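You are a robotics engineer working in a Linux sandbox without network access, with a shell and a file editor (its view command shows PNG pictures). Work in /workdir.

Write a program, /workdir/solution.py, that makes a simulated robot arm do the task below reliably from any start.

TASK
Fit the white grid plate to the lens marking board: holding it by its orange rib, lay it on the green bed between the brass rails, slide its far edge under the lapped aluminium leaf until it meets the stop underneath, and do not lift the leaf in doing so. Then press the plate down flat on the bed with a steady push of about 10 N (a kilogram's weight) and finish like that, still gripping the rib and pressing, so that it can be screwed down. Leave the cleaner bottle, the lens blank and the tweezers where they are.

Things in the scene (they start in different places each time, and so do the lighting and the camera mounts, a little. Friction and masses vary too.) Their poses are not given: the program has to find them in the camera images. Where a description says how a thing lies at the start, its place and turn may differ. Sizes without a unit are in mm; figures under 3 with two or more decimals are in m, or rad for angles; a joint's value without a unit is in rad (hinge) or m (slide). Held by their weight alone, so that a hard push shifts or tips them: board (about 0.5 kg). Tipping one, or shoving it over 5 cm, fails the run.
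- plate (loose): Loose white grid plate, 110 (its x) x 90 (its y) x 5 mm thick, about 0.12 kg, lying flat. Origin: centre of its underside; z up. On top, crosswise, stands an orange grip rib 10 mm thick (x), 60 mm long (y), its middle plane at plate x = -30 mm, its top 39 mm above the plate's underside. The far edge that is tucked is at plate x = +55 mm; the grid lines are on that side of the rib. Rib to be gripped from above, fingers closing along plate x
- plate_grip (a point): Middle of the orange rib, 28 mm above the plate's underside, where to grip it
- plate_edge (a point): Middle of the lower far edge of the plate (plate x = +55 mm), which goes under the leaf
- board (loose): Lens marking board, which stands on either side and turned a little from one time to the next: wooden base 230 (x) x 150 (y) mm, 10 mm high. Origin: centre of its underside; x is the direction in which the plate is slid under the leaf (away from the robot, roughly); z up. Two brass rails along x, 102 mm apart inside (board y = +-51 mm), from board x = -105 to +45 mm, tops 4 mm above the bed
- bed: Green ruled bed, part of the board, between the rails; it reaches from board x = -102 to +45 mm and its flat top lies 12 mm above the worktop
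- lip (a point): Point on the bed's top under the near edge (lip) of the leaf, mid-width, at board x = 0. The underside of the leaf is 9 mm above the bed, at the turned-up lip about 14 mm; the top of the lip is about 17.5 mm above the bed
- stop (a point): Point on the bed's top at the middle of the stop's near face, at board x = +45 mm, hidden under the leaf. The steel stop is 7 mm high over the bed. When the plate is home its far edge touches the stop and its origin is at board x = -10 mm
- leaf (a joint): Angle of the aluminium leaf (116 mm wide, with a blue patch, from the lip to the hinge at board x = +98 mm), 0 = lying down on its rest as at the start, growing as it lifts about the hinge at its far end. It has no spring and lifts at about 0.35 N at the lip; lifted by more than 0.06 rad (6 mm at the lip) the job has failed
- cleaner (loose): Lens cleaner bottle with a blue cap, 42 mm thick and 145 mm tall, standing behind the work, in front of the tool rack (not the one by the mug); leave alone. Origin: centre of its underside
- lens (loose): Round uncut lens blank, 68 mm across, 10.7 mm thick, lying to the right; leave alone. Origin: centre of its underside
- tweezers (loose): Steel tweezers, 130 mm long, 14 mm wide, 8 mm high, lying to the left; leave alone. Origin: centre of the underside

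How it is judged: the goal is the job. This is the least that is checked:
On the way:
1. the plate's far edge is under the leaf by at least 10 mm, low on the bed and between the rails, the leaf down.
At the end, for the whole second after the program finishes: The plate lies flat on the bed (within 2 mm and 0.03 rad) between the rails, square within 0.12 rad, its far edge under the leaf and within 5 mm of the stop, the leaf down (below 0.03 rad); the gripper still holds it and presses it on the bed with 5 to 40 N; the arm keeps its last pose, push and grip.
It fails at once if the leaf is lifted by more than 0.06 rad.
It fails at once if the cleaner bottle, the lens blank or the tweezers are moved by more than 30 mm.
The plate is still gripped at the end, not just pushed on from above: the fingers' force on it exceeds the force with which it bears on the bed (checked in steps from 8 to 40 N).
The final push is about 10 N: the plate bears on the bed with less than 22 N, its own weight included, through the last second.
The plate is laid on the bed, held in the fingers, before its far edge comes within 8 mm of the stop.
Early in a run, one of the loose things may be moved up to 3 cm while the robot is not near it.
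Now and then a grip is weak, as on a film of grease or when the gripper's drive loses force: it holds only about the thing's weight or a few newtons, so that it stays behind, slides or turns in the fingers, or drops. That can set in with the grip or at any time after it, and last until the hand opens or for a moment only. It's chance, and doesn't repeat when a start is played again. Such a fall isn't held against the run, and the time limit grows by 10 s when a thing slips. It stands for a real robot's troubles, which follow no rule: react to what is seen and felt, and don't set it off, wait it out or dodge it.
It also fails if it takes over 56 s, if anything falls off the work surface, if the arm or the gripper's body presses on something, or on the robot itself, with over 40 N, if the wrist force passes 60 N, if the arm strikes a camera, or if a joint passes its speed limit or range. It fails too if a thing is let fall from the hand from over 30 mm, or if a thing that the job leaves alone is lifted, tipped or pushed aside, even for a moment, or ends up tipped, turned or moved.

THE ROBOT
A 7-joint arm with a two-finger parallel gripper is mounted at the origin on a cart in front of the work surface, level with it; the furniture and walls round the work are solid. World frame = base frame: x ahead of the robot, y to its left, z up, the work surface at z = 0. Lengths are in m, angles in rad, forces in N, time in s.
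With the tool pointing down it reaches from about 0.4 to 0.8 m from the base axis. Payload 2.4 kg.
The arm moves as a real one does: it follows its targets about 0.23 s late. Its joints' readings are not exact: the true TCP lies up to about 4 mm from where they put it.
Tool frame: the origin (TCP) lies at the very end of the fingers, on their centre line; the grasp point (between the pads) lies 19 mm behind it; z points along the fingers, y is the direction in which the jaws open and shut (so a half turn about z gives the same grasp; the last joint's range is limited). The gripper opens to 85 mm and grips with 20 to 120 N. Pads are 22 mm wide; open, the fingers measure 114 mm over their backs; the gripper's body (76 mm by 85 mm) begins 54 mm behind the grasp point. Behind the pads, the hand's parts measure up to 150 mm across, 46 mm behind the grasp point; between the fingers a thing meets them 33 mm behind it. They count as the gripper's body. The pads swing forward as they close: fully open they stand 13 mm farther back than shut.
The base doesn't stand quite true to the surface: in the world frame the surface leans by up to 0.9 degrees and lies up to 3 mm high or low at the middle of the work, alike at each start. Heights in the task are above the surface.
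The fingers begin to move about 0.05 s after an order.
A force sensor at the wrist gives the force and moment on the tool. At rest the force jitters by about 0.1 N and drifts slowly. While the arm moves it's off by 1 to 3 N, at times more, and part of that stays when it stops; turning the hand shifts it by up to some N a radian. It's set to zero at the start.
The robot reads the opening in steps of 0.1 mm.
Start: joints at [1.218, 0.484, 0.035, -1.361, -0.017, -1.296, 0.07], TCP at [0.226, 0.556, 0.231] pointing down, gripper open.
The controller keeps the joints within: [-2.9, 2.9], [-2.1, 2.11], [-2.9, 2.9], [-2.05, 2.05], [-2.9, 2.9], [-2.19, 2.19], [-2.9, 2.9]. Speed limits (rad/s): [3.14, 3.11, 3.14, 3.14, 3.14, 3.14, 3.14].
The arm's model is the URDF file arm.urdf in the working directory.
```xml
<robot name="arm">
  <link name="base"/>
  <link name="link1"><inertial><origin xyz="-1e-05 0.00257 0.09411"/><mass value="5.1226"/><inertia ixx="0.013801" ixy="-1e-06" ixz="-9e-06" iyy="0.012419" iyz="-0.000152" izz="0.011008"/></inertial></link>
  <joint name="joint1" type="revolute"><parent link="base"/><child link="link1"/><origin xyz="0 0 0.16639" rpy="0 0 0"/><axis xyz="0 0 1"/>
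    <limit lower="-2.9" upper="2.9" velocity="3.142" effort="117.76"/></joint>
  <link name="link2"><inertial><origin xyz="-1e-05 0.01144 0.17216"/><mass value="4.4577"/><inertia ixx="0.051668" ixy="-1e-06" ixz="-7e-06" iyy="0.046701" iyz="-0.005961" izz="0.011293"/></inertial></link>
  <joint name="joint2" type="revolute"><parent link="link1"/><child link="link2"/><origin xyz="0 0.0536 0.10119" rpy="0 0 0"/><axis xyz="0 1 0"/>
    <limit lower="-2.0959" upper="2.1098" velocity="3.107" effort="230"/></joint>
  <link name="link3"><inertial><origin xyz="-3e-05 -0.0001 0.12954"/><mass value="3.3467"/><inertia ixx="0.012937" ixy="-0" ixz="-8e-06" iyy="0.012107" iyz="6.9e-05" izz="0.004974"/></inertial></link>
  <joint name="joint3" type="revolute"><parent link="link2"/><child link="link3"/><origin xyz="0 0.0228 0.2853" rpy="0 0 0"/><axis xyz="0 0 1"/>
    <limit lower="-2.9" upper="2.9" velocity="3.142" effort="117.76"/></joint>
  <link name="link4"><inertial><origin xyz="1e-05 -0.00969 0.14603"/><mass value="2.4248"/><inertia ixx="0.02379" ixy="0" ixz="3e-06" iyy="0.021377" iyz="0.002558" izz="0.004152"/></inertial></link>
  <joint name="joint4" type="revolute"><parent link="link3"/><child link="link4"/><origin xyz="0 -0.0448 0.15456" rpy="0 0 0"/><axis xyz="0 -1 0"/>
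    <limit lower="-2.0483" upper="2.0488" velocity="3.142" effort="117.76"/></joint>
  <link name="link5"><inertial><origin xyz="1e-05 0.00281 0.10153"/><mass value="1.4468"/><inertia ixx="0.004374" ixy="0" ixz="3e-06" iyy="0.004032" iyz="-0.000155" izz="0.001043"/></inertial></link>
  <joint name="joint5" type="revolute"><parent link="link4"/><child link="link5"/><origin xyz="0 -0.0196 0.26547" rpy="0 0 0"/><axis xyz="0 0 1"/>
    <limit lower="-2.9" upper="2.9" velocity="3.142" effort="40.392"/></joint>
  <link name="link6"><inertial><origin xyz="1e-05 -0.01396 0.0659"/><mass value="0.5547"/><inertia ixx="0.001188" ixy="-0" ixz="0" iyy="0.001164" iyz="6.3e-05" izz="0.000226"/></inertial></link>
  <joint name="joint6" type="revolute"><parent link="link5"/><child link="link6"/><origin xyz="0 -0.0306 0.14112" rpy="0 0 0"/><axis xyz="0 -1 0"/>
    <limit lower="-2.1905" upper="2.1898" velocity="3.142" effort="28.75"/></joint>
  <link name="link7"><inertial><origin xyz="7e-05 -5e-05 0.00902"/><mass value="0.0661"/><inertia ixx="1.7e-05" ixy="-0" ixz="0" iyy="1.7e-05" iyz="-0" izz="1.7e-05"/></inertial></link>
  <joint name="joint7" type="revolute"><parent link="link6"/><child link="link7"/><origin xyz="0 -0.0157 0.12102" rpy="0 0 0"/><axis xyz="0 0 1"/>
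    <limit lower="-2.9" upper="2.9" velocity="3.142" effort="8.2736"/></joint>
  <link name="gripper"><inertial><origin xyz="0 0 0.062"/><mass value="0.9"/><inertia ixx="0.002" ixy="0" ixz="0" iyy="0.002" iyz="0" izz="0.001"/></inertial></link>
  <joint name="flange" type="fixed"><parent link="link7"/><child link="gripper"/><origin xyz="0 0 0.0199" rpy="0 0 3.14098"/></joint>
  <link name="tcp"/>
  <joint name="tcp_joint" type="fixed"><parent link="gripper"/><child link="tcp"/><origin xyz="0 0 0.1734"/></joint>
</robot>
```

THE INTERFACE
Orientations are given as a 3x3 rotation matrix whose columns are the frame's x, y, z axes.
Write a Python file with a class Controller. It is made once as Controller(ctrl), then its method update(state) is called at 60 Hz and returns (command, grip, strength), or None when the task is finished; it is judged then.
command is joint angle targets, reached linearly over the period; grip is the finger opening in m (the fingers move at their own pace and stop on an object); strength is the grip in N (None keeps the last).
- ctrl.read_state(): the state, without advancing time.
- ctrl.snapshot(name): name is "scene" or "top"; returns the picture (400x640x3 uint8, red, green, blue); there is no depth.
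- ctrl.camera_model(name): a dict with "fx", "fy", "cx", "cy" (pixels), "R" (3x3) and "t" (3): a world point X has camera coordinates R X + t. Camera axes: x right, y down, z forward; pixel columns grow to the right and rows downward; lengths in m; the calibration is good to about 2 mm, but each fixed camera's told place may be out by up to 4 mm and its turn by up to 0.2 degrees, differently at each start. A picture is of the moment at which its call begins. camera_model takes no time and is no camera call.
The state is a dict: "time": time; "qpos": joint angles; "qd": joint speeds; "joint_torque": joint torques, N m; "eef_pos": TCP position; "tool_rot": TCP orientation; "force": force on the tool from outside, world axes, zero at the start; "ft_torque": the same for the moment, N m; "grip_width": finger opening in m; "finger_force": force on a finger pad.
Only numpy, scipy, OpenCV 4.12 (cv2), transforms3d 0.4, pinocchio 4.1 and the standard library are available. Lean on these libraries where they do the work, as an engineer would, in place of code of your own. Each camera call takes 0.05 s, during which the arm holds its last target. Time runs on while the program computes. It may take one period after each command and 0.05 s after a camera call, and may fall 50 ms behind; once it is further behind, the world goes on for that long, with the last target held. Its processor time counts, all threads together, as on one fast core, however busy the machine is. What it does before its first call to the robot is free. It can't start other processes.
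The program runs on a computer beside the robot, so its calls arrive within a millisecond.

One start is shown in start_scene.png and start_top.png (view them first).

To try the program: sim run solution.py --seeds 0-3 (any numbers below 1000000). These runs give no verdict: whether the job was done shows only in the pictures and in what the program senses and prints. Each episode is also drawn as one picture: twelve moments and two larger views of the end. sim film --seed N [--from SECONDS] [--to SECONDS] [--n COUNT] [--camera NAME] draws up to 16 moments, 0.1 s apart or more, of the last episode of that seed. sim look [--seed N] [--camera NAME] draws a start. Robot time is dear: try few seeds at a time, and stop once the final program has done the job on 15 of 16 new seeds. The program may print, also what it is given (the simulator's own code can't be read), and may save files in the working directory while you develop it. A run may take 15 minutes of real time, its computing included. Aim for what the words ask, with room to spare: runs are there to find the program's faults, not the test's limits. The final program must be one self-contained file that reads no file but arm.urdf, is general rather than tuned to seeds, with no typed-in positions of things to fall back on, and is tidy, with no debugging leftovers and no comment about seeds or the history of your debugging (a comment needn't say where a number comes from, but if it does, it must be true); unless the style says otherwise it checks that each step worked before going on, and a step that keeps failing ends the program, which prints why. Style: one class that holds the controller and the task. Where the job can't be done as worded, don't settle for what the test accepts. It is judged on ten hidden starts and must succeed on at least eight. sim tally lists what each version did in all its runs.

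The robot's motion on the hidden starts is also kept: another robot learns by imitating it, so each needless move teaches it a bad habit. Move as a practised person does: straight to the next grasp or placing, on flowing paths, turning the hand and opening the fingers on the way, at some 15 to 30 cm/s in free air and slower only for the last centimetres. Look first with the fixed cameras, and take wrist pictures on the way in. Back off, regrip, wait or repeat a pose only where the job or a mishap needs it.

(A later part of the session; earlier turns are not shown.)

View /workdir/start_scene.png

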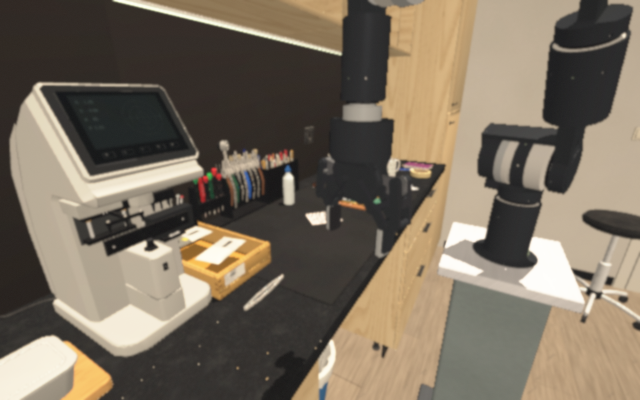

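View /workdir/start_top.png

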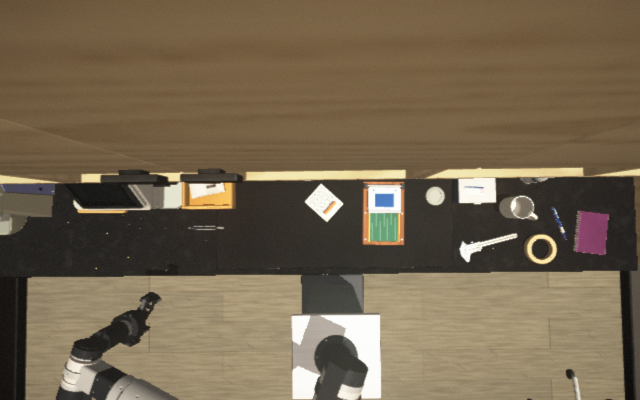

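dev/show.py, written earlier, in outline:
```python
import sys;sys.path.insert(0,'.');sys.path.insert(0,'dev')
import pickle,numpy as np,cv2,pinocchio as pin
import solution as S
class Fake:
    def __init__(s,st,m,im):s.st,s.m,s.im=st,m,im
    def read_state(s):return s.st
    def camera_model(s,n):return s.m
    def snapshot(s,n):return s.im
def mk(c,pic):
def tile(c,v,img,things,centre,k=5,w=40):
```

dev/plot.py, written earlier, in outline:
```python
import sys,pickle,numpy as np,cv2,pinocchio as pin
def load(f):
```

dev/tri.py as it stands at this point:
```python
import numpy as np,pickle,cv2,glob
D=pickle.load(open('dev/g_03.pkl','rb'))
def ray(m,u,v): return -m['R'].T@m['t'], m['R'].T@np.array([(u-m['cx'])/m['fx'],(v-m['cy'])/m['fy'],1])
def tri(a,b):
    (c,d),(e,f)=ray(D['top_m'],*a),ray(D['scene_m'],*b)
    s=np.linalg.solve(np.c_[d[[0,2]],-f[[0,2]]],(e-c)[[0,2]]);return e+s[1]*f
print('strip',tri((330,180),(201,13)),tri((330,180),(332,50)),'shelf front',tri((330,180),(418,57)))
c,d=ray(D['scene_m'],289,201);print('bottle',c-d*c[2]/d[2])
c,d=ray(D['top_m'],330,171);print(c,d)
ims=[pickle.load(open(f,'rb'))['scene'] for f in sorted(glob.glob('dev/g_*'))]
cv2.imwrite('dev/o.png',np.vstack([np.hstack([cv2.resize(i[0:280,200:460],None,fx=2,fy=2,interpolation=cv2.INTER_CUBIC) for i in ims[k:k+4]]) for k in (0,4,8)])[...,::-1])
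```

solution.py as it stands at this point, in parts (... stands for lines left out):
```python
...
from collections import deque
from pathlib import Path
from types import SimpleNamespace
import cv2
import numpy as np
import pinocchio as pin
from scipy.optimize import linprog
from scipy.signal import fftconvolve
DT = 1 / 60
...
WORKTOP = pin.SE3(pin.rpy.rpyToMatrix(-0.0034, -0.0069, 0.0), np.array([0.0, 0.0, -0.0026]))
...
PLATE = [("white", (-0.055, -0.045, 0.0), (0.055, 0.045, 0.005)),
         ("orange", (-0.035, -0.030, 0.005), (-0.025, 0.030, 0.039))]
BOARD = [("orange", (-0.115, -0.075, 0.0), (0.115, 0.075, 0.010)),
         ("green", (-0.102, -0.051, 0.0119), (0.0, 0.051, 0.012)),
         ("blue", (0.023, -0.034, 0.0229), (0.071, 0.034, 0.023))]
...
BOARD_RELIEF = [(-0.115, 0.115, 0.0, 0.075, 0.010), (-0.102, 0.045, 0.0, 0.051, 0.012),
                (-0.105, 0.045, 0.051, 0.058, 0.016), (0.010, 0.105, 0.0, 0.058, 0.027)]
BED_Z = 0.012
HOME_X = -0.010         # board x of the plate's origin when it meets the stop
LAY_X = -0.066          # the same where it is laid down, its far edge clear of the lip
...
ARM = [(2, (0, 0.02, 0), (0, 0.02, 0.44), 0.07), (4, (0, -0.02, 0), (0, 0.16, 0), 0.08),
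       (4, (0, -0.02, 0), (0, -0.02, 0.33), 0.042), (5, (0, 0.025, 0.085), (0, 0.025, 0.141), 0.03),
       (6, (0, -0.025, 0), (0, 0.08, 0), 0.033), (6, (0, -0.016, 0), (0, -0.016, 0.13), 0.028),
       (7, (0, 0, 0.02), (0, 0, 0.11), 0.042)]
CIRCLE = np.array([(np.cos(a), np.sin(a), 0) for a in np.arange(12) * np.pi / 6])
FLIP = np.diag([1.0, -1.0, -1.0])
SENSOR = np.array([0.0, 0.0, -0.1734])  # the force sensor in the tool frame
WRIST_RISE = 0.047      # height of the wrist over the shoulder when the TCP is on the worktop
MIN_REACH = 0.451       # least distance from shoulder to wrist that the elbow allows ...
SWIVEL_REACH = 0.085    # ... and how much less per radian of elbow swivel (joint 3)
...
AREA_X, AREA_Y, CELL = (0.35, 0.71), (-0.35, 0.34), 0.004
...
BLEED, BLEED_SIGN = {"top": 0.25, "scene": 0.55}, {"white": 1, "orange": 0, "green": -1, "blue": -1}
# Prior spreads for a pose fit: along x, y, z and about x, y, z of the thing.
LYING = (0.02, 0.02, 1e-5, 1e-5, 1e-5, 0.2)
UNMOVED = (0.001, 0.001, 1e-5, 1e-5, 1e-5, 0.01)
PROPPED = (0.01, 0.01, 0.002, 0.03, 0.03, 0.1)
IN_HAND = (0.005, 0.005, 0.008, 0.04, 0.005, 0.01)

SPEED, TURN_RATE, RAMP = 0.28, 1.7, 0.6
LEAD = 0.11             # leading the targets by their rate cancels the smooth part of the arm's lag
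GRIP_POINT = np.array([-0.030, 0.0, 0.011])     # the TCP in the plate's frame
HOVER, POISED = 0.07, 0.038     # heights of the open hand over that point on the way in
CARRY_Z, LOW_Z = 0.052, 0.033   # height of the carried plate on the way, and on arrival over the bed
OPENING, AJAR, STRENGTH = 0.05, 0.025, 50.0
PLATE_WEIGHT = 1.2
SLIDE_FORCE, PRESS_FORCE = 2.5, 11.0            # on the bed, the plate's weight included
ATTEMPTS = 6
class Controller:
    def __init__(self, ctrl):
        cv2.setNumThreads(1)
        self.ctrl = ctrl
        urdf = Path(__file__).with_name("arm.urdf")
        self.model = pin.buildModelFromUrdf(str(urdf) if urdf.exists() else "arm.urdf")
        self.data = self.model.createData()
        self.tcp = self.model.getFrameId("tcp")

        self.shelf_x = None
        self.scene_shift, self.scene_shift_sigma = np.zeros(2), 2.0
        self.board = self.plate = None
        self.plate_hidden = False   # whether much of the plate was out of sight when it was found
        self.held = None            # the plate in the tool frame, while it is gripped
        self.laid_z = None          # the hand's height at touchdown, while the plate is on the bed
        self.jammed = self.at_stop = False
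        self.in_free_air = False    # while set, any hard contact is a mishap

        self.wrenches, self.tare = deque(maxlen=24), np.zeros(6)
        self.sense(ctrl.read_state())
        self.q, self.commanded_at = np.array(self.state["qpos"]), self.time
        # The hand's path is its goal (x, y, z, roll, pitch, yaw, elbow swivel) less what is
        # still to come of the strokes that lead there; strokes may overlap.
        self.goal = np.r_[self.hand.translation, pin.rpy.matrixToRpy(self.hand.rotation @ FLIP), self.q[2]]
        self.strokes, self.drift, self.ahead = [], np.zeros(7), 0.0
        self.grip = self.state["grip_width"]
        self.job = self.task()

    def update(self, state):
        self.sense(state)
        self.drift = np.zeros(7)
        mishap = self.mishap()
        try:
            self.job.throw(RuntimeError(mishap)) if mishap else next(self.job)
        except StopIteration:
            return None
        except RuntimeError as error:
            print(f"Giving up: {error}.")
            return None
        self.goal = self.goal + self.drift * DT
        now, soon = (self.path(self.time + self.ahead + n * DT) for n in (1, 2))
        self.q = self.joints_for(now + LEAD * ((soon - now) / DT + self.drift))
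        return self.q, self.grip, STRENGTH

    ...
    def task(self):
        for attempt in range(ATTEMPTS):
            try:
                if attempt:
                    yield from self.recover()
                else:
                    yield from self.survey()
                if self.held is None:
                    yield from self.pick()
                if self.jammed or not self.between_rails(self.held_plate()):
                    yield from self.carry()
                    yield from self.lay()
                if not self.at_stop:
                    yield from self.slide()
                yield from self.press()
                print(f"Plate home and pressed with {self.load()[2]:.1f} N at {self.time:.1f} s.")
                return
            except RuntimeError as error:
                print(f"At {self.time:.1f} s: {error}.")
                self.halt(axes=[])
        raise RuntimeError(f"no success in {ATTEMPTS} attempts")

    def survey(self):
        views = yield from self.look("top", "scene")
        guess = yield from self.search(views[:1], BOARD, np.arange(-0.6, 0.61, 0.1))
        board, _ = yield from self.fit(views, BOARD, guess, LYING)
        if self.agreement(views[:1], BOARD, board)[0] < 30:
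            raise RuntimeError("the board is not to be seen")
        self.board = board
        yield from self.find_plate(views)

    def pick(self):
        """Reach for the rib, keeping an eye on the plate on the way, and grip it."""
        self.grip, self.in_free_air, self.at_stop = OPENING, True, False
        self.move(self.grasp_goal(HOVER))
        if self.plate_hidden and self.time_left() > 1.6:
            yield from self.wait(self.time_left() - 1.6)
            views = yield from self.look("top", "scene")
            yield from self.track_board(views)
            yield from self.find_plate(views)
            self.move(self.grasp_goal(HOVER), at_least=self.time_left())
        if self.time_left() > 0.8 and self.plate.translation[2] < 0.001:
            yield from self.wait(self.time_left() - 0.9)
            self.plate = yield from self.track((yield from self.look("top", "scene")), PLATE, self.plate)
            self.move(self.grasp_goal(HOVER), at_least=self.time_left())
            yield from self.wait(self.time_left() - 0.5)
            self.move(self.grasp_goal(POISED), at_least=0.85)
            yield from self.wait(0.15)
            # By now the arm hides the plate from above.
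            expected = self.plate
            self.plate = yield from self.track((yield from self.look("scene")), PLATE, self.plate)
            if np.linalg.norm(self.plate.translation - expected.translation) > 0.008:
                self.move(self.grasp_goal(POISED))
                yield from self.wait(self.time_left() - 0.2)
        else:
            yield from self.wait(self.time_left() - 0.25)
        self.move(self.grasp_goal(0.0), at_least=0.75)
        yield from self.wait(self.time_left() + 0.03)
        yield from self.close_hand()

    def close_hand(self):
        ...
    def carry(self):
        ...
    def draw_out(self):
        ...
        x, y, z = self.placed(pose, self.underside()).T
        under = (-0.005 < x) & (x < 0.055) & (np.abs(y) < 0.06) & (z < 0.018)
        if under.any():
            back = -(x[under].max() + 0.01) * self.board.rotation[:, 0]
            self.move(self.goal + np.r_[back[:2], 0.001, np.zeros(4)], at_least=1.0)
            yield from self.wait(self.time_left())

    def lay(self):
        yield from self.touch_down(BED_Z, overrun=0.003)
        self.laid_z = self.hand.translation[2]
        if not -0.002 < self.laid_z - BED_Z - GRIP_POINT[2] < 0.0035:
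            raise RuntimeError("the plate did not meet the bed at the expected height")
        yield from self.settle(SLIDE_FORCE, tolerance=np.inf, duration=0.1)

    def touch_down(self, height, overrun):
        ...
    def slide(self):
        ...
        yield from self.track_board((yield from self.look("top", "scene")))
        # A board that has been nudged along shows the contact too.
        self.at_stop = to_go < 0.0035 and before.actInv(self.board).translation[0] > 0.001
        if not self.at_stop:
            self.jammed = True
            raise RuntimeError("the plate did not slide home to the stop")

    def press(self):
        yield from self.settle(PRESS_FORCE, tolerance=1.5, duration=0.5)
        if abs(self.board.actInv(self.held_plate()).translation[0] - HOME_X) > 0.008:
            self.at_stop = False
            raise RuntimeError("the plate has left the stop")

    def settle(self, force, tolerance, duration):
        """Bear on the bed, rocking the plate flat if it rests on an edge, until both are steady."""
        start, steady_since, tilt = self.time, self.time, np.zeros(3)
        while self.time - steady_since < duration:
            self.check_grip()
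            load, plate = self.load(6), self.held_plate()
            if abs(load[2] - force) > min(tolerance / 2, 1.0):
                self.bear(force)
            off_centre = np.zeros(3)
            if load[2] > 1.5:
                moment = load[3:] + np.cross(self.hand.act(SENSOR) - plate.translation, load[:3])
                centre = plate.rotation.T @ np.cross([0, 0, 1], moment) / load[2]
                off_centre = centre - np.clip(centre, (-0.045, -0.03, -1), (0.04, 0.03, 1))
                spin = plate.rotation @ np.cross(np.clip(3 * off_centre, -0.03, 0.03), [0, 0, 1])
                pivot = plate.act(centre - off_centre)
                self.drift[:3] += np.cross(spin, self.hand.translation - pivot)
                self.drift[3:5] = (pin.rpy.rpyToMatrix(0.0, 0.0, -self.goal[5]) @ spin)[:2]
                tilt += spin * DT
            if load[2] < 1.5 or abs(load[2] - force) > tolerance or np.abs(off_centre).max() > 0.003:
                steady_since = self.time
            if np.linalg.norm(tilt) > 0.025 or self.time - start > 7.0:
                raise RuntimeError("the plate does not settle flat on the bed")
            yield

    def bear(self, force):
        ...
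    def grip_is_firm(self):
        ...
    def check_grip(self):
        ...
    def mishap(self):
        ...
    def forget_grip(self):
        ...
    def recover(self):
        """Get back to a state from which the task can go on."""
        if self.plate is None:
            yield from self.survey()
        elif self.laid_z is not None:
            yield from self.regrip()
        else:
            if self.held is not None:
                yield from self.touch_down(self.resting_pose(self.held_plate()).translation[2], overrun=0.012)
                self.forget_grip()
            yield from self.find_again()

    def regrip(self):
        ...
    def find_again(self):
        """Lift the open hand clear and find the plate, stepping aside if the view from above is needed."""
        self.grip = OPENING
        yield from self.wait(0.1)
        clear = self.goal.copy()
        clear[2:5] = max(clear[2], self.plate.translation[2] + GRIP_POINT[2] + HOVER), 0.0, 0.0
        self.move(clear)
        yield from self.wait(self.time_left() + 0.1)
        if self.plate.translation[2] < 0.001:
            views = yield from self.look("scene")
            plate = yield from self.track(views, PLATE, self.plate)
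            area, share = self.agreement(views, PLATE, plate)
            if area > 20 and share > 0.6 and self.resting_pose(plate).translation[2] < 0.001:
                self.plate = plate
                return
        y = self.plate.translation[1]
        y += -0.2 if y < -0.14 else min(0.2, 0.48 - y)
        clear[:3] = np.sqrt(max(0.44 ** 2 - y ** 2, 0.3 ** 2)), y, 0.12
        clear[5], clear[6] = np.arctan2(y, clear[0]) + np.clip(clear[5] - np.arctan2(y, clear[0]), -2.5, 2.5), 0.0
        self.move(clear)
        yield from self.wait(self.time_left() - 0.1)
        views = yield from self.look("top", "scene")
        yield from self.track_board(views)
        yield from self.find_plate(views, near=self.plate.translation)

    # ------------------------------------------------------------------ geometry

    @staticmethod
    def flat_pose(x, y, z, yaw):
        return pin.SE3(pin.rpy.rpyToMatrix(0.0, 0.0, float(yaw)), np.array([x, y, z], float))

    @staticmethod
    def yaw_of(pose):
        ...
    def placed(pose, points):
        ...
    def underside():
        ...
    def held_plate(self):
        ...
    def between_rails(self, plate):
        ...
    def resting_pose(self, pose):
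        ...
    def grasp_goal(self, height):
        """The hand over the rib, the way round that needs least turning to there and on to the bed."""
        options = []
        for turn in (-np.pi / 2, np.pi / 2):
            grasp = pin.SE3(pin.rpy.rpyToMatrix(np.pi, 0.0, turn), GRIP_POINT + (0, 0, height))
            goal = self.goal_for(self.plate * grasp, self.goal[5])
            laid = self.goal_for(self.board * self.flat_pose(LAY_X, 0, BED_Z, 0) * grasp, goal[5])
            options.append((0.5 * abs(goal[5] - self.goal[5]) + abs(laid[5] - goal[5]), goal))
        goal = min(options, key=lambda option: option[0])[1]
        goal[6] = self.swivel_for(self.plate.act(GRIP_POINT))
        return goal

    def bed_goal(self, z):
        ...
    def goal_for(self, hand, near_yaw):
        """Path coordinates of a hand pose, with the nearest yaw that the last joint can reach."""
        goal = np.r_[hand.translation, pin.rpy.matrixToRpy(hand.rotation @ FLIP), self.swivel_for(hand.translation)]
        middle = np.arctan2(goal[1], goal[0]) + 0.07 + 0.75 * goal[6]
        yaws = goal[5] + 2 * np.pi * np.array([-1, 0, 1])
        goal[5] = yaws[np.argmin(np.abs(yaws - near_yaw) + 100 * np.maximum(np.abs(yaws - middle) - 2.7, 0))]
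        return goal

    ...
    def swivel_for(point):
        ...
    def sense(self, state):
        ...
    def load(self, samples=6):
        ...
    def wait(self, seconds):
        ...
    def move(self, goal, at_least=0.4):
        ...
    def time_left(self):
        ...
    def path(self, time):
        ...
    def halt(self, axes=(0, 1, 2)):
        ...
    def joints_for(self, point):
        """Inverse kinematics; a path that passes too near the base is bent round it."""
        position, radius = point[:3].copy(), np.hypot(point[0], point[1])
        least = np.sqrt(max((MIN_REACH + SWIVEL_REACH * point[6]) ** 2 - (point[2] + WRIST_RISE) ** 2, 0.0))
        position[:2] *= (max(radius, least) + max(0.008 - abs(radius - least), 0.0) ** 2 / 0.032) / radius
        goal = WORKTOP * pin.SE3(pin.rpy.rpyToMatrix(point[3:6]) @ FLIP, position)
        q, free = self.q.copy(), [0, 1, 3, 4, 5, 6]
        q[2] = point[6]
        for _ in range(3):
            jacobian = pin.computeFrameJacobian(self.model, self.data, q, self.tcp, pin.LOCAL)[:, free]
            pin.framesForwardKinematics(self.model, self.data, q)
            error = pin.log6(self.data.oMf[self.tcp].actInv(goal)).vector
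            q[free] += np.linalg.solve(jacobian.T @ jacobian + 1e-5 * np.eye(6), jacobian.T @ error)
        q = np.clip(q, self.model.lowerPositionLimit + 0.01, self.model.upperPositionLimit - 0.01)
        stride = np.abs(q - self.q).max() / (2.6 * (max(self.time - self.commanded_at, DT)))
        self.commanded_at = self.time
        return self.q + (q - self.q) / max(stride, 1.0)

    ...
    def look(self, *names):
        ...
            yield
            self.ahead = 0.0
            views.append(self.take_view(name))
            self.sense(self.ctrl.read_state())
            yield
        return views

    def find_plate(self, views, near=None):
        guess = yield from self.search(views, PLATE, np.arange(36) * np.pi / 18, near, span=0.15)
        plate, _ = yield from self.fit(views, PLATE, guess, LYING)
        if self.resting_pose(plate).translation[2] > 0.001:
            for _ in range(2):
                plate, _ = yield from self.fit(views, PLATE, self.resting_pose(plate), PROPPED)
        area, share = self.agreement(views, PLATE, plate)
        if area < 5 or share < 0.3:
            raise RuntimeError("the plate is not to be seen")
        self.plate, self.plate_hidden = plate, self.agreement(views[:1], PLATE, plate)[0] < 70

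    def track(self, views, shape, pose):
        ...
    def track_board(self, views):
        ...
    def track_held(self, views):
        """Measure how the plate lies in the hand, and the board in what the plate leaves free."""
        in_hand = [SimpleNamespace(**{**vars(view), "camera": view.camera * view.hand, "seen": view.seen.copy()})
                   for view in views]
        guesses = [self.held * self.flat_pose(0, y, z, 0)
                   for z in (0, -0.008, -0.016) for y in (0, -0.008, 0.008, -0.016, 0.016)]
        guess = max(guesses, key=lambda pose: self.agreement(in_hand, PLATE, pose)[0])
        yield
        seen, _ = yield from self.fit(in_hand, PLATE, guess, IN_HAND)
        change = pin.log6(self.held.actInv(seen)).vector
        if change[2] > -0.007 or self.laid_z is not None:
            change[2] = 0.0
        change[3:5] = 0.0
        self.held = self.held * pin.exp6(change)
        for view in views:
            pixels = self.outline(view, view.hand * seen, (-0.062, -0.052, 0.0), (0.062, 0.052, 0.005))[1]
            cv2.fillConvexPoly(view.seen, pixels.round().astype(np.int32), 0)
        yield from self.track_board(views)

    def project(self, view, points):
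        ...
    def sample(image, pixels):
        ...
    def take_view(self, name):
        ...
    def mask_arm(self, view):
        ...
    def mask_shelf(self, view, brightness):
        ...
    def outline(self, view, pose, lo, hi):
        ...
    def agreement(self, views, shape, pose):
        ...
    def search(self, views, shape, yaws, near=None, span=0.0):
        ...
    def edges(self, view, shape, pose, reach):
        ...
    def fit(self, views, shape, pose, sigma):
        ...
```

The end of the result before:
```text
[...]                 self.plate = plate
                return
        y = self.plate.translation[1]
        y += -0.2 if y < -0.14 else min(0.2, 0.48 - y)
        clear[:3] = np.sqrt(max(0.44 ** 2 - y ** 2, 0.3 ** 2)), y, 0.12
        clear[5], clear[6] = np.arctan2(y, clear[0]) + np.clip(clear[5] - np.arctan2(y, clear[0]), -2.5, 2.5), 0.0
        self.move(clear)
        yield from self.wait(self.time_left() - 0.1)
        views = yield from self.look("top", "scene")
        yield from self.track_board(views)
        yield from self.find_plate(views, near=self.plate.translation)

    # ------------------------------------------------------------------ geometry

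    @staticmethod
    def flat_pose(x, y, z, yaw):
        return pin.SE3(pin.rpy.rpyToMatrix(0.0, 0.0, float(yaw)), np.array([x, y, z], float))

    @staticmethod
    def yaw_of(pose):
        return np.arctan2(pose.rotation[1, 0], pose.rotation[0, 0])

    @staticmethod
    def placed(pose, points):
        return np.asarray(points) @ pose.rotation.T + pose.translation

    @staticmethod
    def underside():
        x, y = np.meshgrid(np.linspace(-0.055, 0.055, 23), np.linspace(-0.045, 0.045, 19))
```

```bash
cd /workdir; python dev/show.py dev/r_014.pkl; python dev/plot.py dev/r_014.pkl 8 17
```

View /workdir/dev/o1.png

View /workdir/dev/o.png

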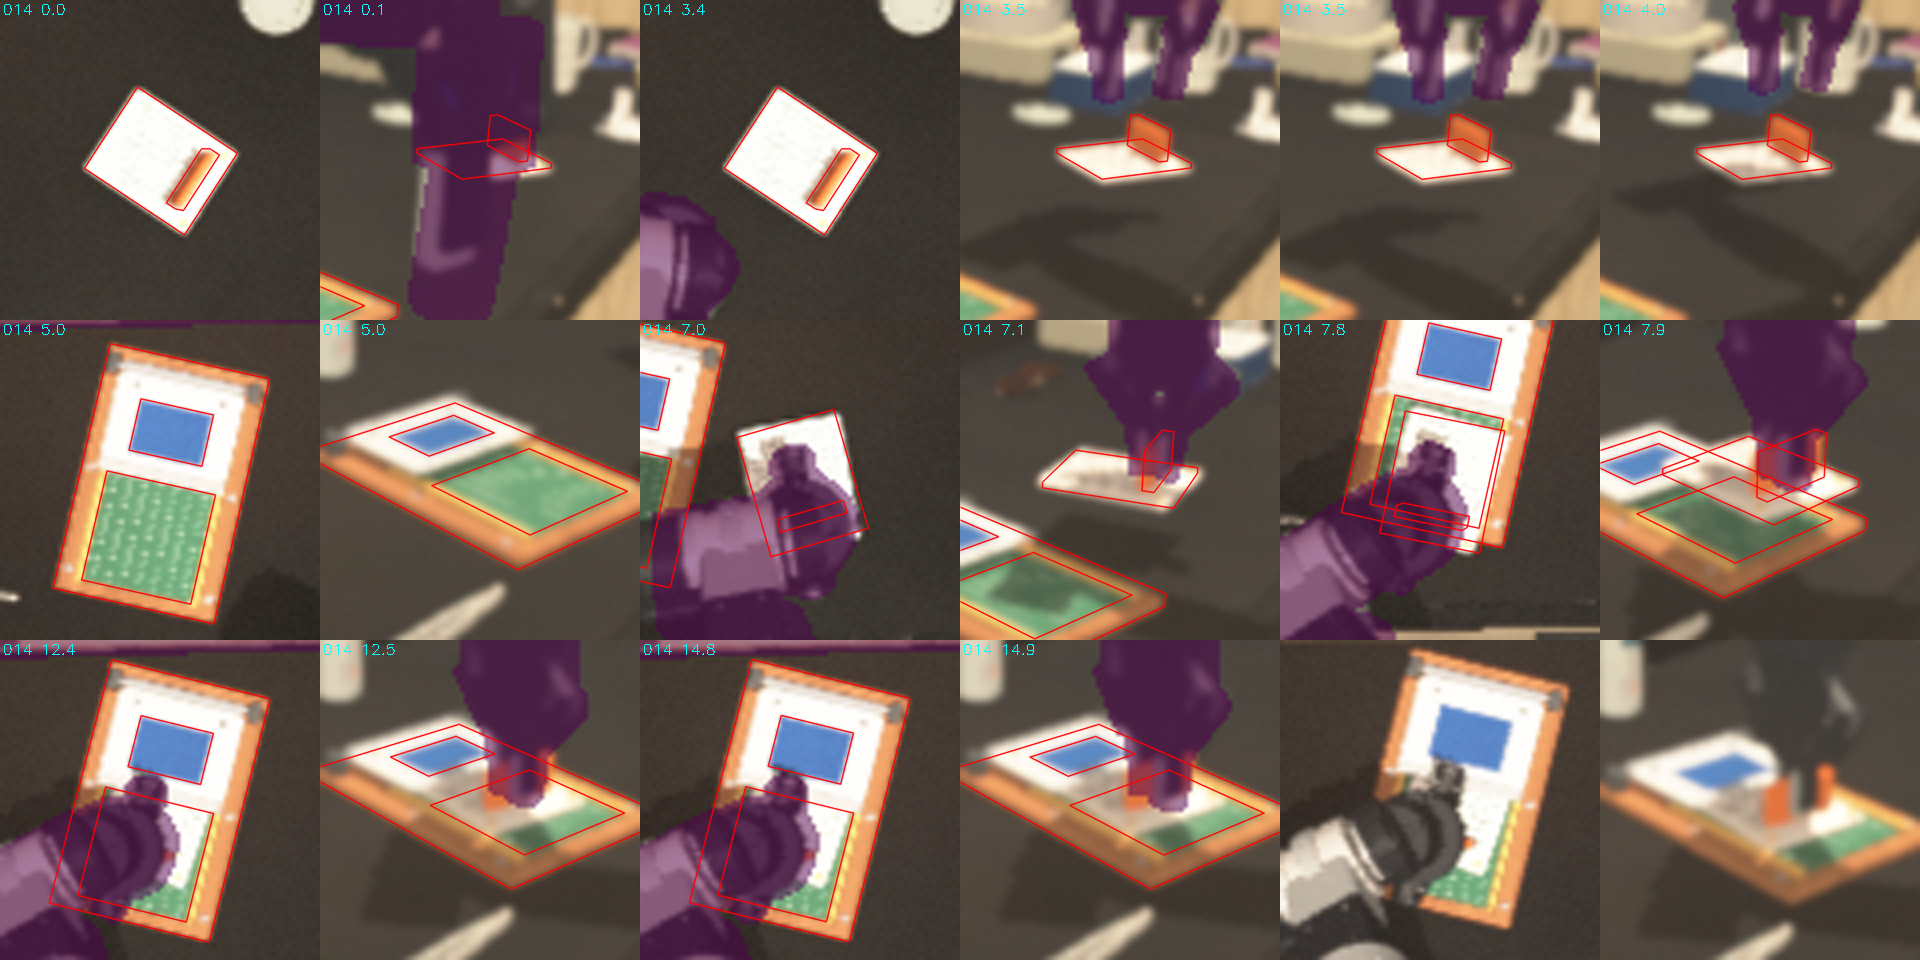

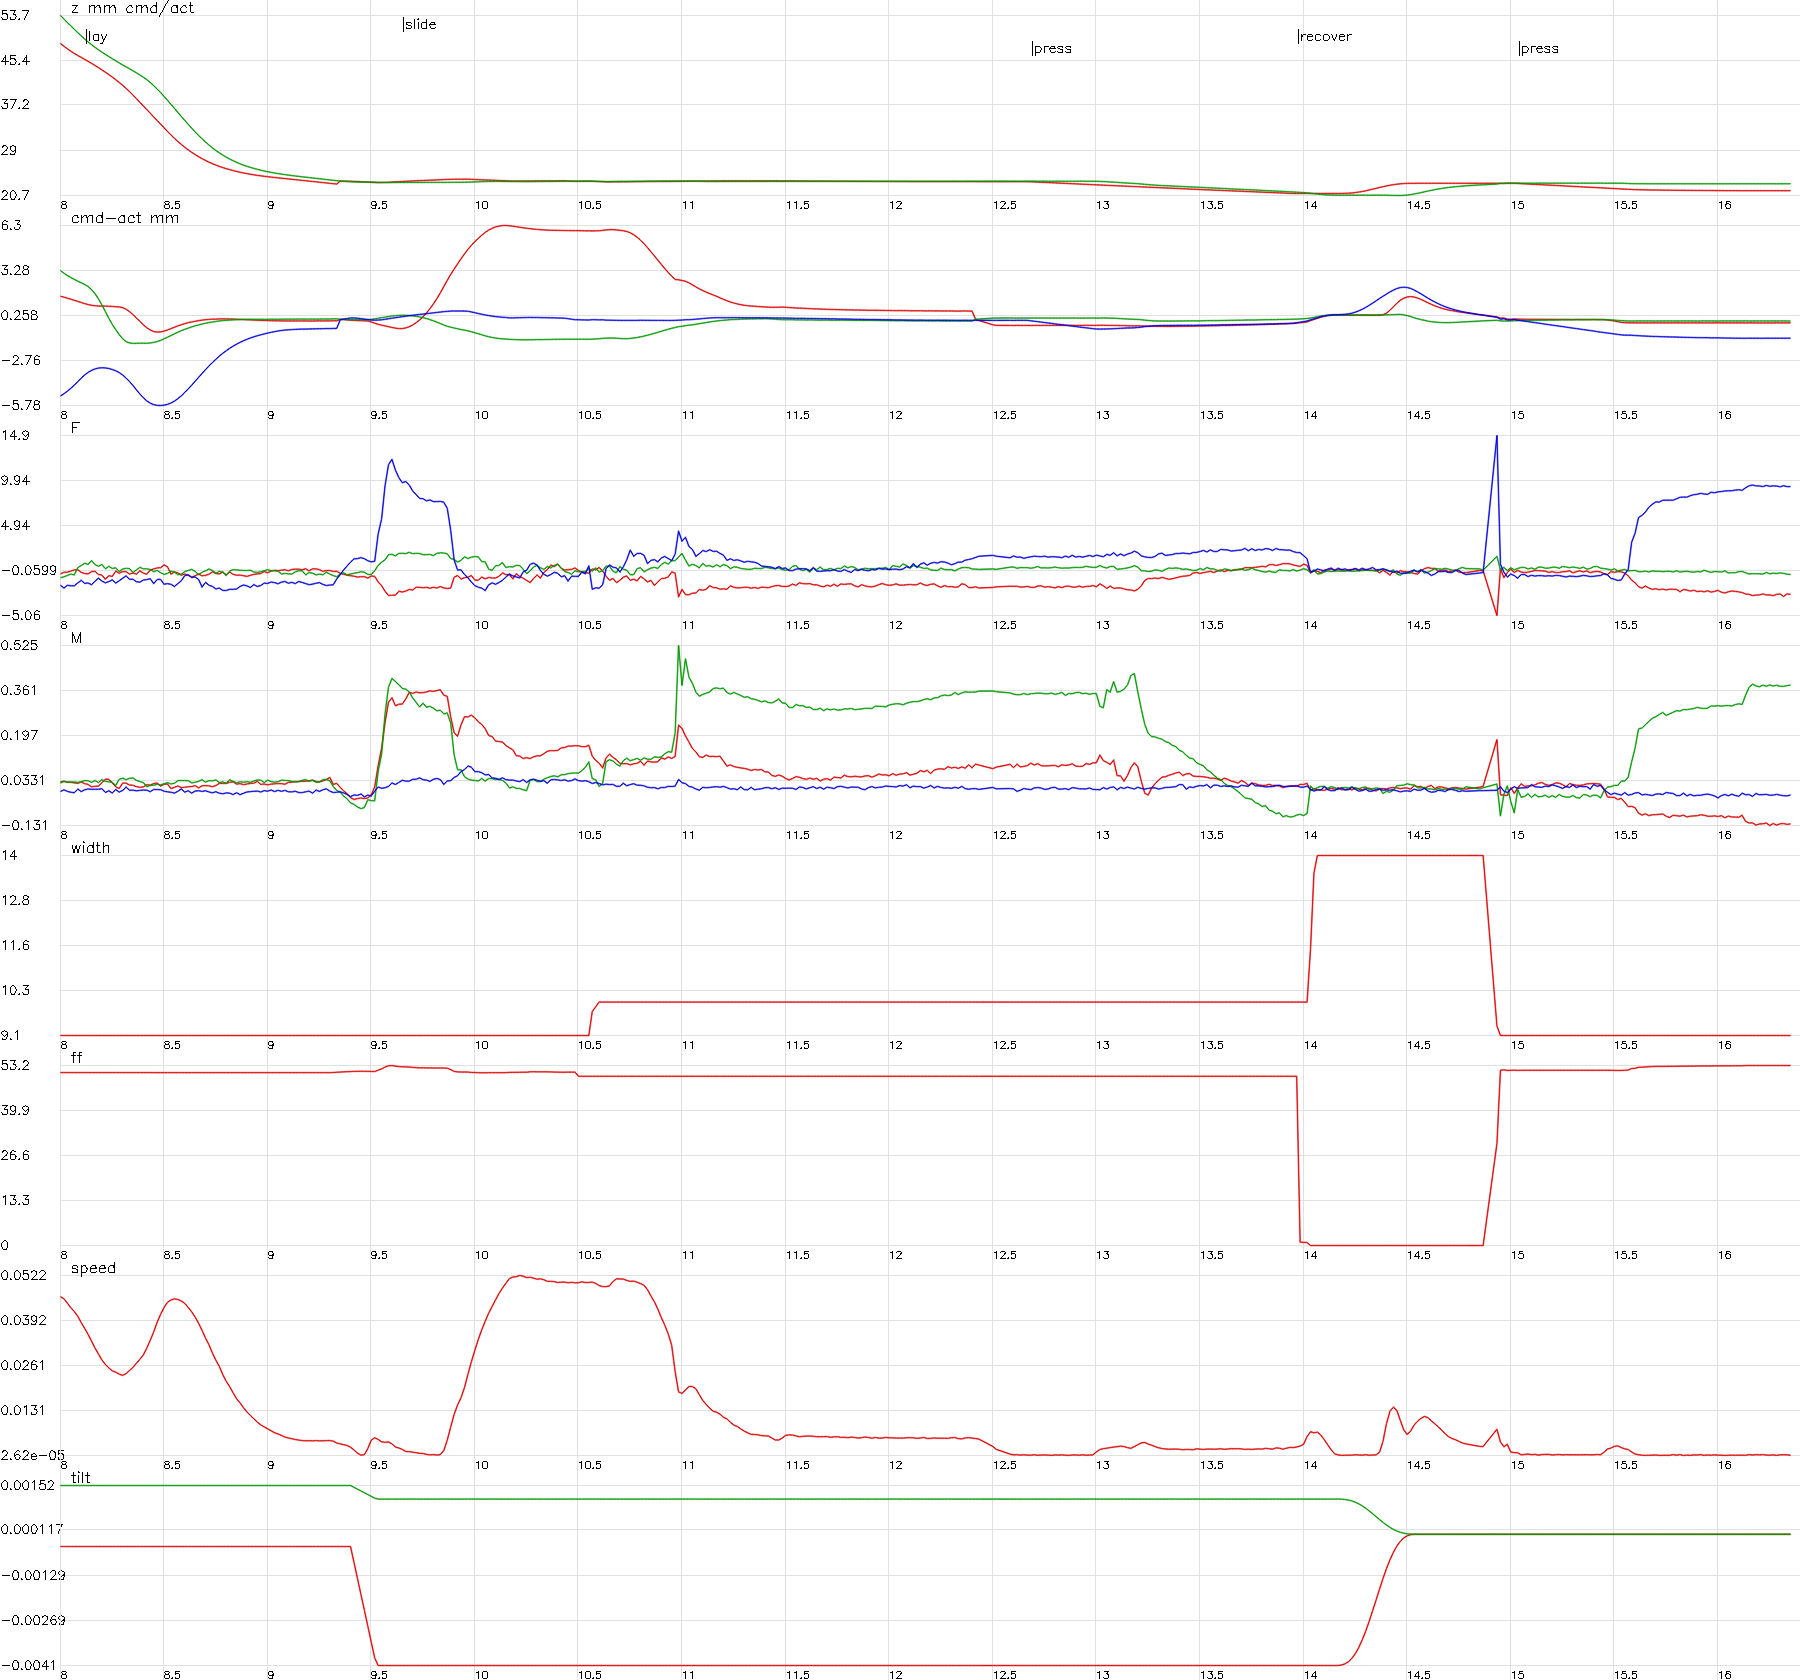

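```bash
cd /workdir; python - <<'E'
import sys,glob;sys.path.insert(0,'dev');from show import *;from plot import load
for f in sorted(glob.glob('dev/r_0*'))[2:]:
    D,pics=load(f);notes=pickle.load(open(f,'rb'))[2];k=D['tag'].index('carry')
    n=[n for n in notes if n['held']][0]
    print(f[-7:-4],D['qpos'][k].round(2),(D['qc'][k]-D['qpos'][k]).round(3)[[0,2,4,6]],'held0',pin.rpy.matrixToRpy(n['start'][:3,:3]).round(3),(n['start'][:3,3]*1e3).round(1))
E
```

```text
002 [ 0.27  0.6  -0.   -1.82 -0.01 -0.71  0.56] [-0.  0. -0. -0.] held0 [-3.141e+00 -1.000e-03 -1.571e+00] [ -0.4 -29.7  11.6]
003 [-0.3   0.69 -0.   -1.64 -0.   -0.8  -1.21] [-0.  0. -0.  0.] held0 [-3.141e+00  2.000e-03 -1.571e+00] [ -0.2 -30.6  11.6]
004 [ 0.56  0.67 -0.   -1.69 -0.01 -0.78  0.15] [-0.  0. -0. -0.] held0 [-3.14  -0.    -1.571] [ -0.4 -29.9  11.6]
005 [-0.41  0.81 -0.   -1.4  -0.   -0.92 -0.79] [-0.  0. -0. -0.] held0 [-3.141e+00  1.000e-03 -1.571e+00] [ -0.3 -30.2  11.6]
006 [-0.31  0.93 -0.   -1.16 -0.   -1.04 -0.98] [-0.  0. -0.  0.] held0 [-3.141e+00  1.000e-03 -1.571e+00] [ -0.3 -30.4  11.7]
007 [-0.11  0.89 -0.   -1.24 -0.   -1.   -0.55] [-0.  0. -0.  0.] held0 [-3.141e+00  1.000e-03 -1.571e+00] [ -0.3 -30.2  11.6]
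008 [-0.23  0.75 -0.   -1.52 -0.   -0.87 -1.01] [-0.  0. -0.  0.] held0 [ 3.141e+00 -1.000e-03  1.571e+00] [-8.1 29.7 11.6]
009 [ 0.4   0.92 -0.   -1.18 -0.01 -1.03 -1.76] [-0.  0.  0.  0.] held0 [ 3.141e+00  1.000e-03 -1.571e+00] [  8.1 -30.3  11.6]
010 [ 0.47  0.6  -0.   -1.82 -0.01 -0.71  0.57] [-0.     0.    -0.001 -0.   ] held0 [3.141e+00 1.000e-03 1.570e+00] [-0.3 30.4 27.5]
011 [-0.35  0.66 -0.   -1.7  -0.   -0.77 -2.44] [-0.  0. -0.  0.] held0 [-3.141e+00 -1.000e-03  1.571e+00] [ 0.4 29.7 11.7]
012 [ 0.57  0.54 -0.25 -1.99  0.2  -0.63 -1.03] [-0.  0. -0.  0.] held0 [ 3.141e+00 -1.000e-03  1.571e+00] [-0.4 29.6 11.6]
013 [ 0.7   0.54 -0.25 -1.99  0.21 -0.63 -0.44] [-0.  0. -0.  0.] held0 [ 3.14  -0.     1.571] [-0.4 29.9 19.5]
014 [-0.49  0.62 -0.   -1.77  0.   -0.74 -2.89] [ 0.  0. -0.  0.] held0 [-3.14  -0.     1.445] [-3.6 30.7 11.6]
015 [ 0.4   0.69 -0.   -1.65 -0.01 -0.8   1.57] [-0.  0. -0.  0.] held0 [3.141e+00 2.000e-03 1.571e+00] [-8.1 30.5 11.6]
```

```bash
cd /workdir; python - <<'E'
s=open('solution.py').read()
def rep(a,b):
    global s
    assert s.count(a)==1,(s.count(a),a);s=s.replace(a,b)
rep("            self.job.throw(RuntimeError(mishap)) if mishap else next(self.job)\n","""            if mishap:
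                self.job.throw(RuntimeError(mishap))
            else:
                next(self.job)
""")
rep("if self.jammed or not self.between_rails(self.held_plate()):","if self.laid_z is None or self.jammed or not self.between_rails(self.held_plate()):")
rep("            options.append((0.5 * abs(goal[5] - self.goal[5]) + abs(laid[5] - goal[5]), goal))","""            turning = 0.5 * abs(goal[5] - self.goal[5]) + abs(laid[5] - goal[5])
            options.append((turning + self.overturn(goal, goal[5]) + self.overturn(laid, laid[5]), goal))""")
rep("""        middle = np.arctan2(goal[1], goal[0]) + 0.07 + 0.75 * goal[6]
""","")
rep("""100 * np.maximum(np.abs(yaws - middle) - 2.7, 0))]
        return goal
""","""self.overturn(goal, yaws))]
        return goal

    @staticmethod
    def overturn(goal, yaw):
        \"\"\"Penalty for a yaw that takes the last joint to the end of its range at this goal.\"\"\"
        last_joint = np.arctan2(goal[1], goal[0]) + 0.07 + 0.75 * goal[6] - yaw
        return 100 * np.maximum(np.abs(last_joint) - 2.7, 0.0)
""")
rep("""        if self.plate is None:
            yield from self.survey()
""","""        if self.plate is None:
            yield from self.step_aside(0.25)
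            yield from self.survey()
""")
a=s.index("        y += -0.2 if y < -0.14");b=s.index("        views = yield from self.look(\"top\", \"scene\")",a)
s=s[:a]+"        yield from self.step_aside(y - 0.2 if y < -0.14 else min(y + 0.2, 0.48))\n"+s[b:]
rep("""near=self.plate.translation)
""","""near=self.plate.translation)

    def step_aside(self, y):
        \"\"\"Take the hand to the front of the worktop at this y, out of the cameras' way.\"\"\"
        x = np.sqrt(max(0.44 ** 2 - y ** 2, 0.3 ** 2))
        bearing = np.arctan2(y, x)
        self.move(np.array([x, y, 0.12, 0.0, 0.0, np.clip(self.goal[5], bearing - 2.5, bearing + 2.5), 0.0]))
        yield from self.wait(self.time_left() - 0.1)
""")
rep("    def survey(self):\n","    def survey(self):\n        \"\"\"Find the board and the plate from scratch.\"\"\"\n")
rep("    def lay(self):\n","    def lay(self):\n        \"\"\"Set the plate flat on the bed; landing high or low means a rail under it or a slipped grip.\"\"\"\n")
rep("    def press(self):\n","    def press(self):\n        \"\"\"Build up the final push and see that it holds.\"\"\"\n")
rep("    def find_plate(self, views, near=None):\n","    def find_plate(self, views, near=None):\n        \"\"\"Find the plate at any turn: on the worktop, or, near a given point, on the board too.\"\"\"\n")
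rep("""        if change[2] > -0.007 or""","""        # Height and tilt are seen only roughly: a clear drop is taken over, the rest is left to feel.
        if change[2] > -0.007 or""")
rep("""                centre = plate.rotation.T""","""                # The plate is flat when the centre of pressure lies well inside its outline.
                centre = plate.rotation.T""")
rep("self.strokes, self.drift, self.ahead = [], np.zeros(7), 0.0","self.strokes, self.ahead = [], 0.0\n        self.drift = np.zeros(7)    # the goal's rate in this period, for moving by feel")
rep("""        stride = np.abs(q - self.q).max() / (2.6 * (max(self.time - self.commanded_at, DT)))""","""        stride = np.abs(q - self.q).max() / (MAX_JOINT_RATE * max(self.time - self.commanded_at, DT))""")
rep("SPEED, TURN_RATE, RAMP = 0.28, 1.7, 0.6\n","SPEED, TURN_RATE, RAMP, MAX_JOINT_RATE = 0.28, 1.7, 0.6, 2.6\n")
open('solution.py','w').write(s)
E
cat > dev/tops.py <<'E'
import sys,glob;sys.path.insert(0,'dev');from show import *
def run(g):
    try:
        while 1:next(g)
    except StopIteration as e:return e.value
d=pickle.load(open('dev/g_03.pkl','rb'));T=[];worst=0
for s in range(12,72):
    c=S.Controller(Fake(d['state'],0,0));v=mk(c,('top',d['state'],d['top_m'],cv2.imread(f'dev/looks/t_{s}.png')[...,::-1].copy()))
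    c.board,_=run(c.fit([v],S.BOARD,run(c.search([v],S.BOARD,np.arange(-.6,.61,.1))),S.LYING));run(c.find_plate([v]))
    g=c.grasp_goal(0);q=np.array([np.arctan2(g[1],g[0])-g[6],.5,0,-1.8,0,-.8,np.arctan2(g[1],g[0])-g[5]]);c.q=q
    c.time+=9;q1=c.joints_for(g);c.goal=g;c.held=pin.SE3(pin.rpy.rpyToMatrix(g[3:6])@S.FLIP,g[:3]).actInv(c.plate);h=c.bed_goal(.012)
    c.q=np.array([np.arctan2(h[1],h[0])-h[6],.5,0,-1.8,0,-.8,np.arctan2(h[1],h[0])-h[5]])
    for _ in range(3):c.time+=9;c.q=c.joints_for(h)
    worst=max(worst,abs(q1[6]),abs(c.q[6]))
    t=tile(c,v,0,[(S.PLATE,c.plate)],c.plate.translation,4,25);cv2.putText(t,'%d %.0f %.2f B%.0f'%(s,*c.agreement([v],S.PLATE,c.plate),c.agreement([v],S.BOARD,c.board)[0]),(2,190),0,.5,(0,255,255));cv2.putText(t,'turn %.1f'%(h[5]-g[5]),(2,14),0,.5,(0,255,255));T.append(t)
print('worst q7',worst)
cv2.imwrite('dev/o.png',np.vstack([np.hstack(T[i:i+10]) for i in range(0,60,10)])[...,::-1])
E
python dev/tops.py; awk 'length>120' solution.py
```

View /workdir/dev/o.png

```text
worst q7 2.6772831700258806
        view = SimpleNamespace(name=name, camera=pin.SE3(np.array(cam["R"]), np.array(cam["t"])) * WORKTOP, hand=self.hand,
```

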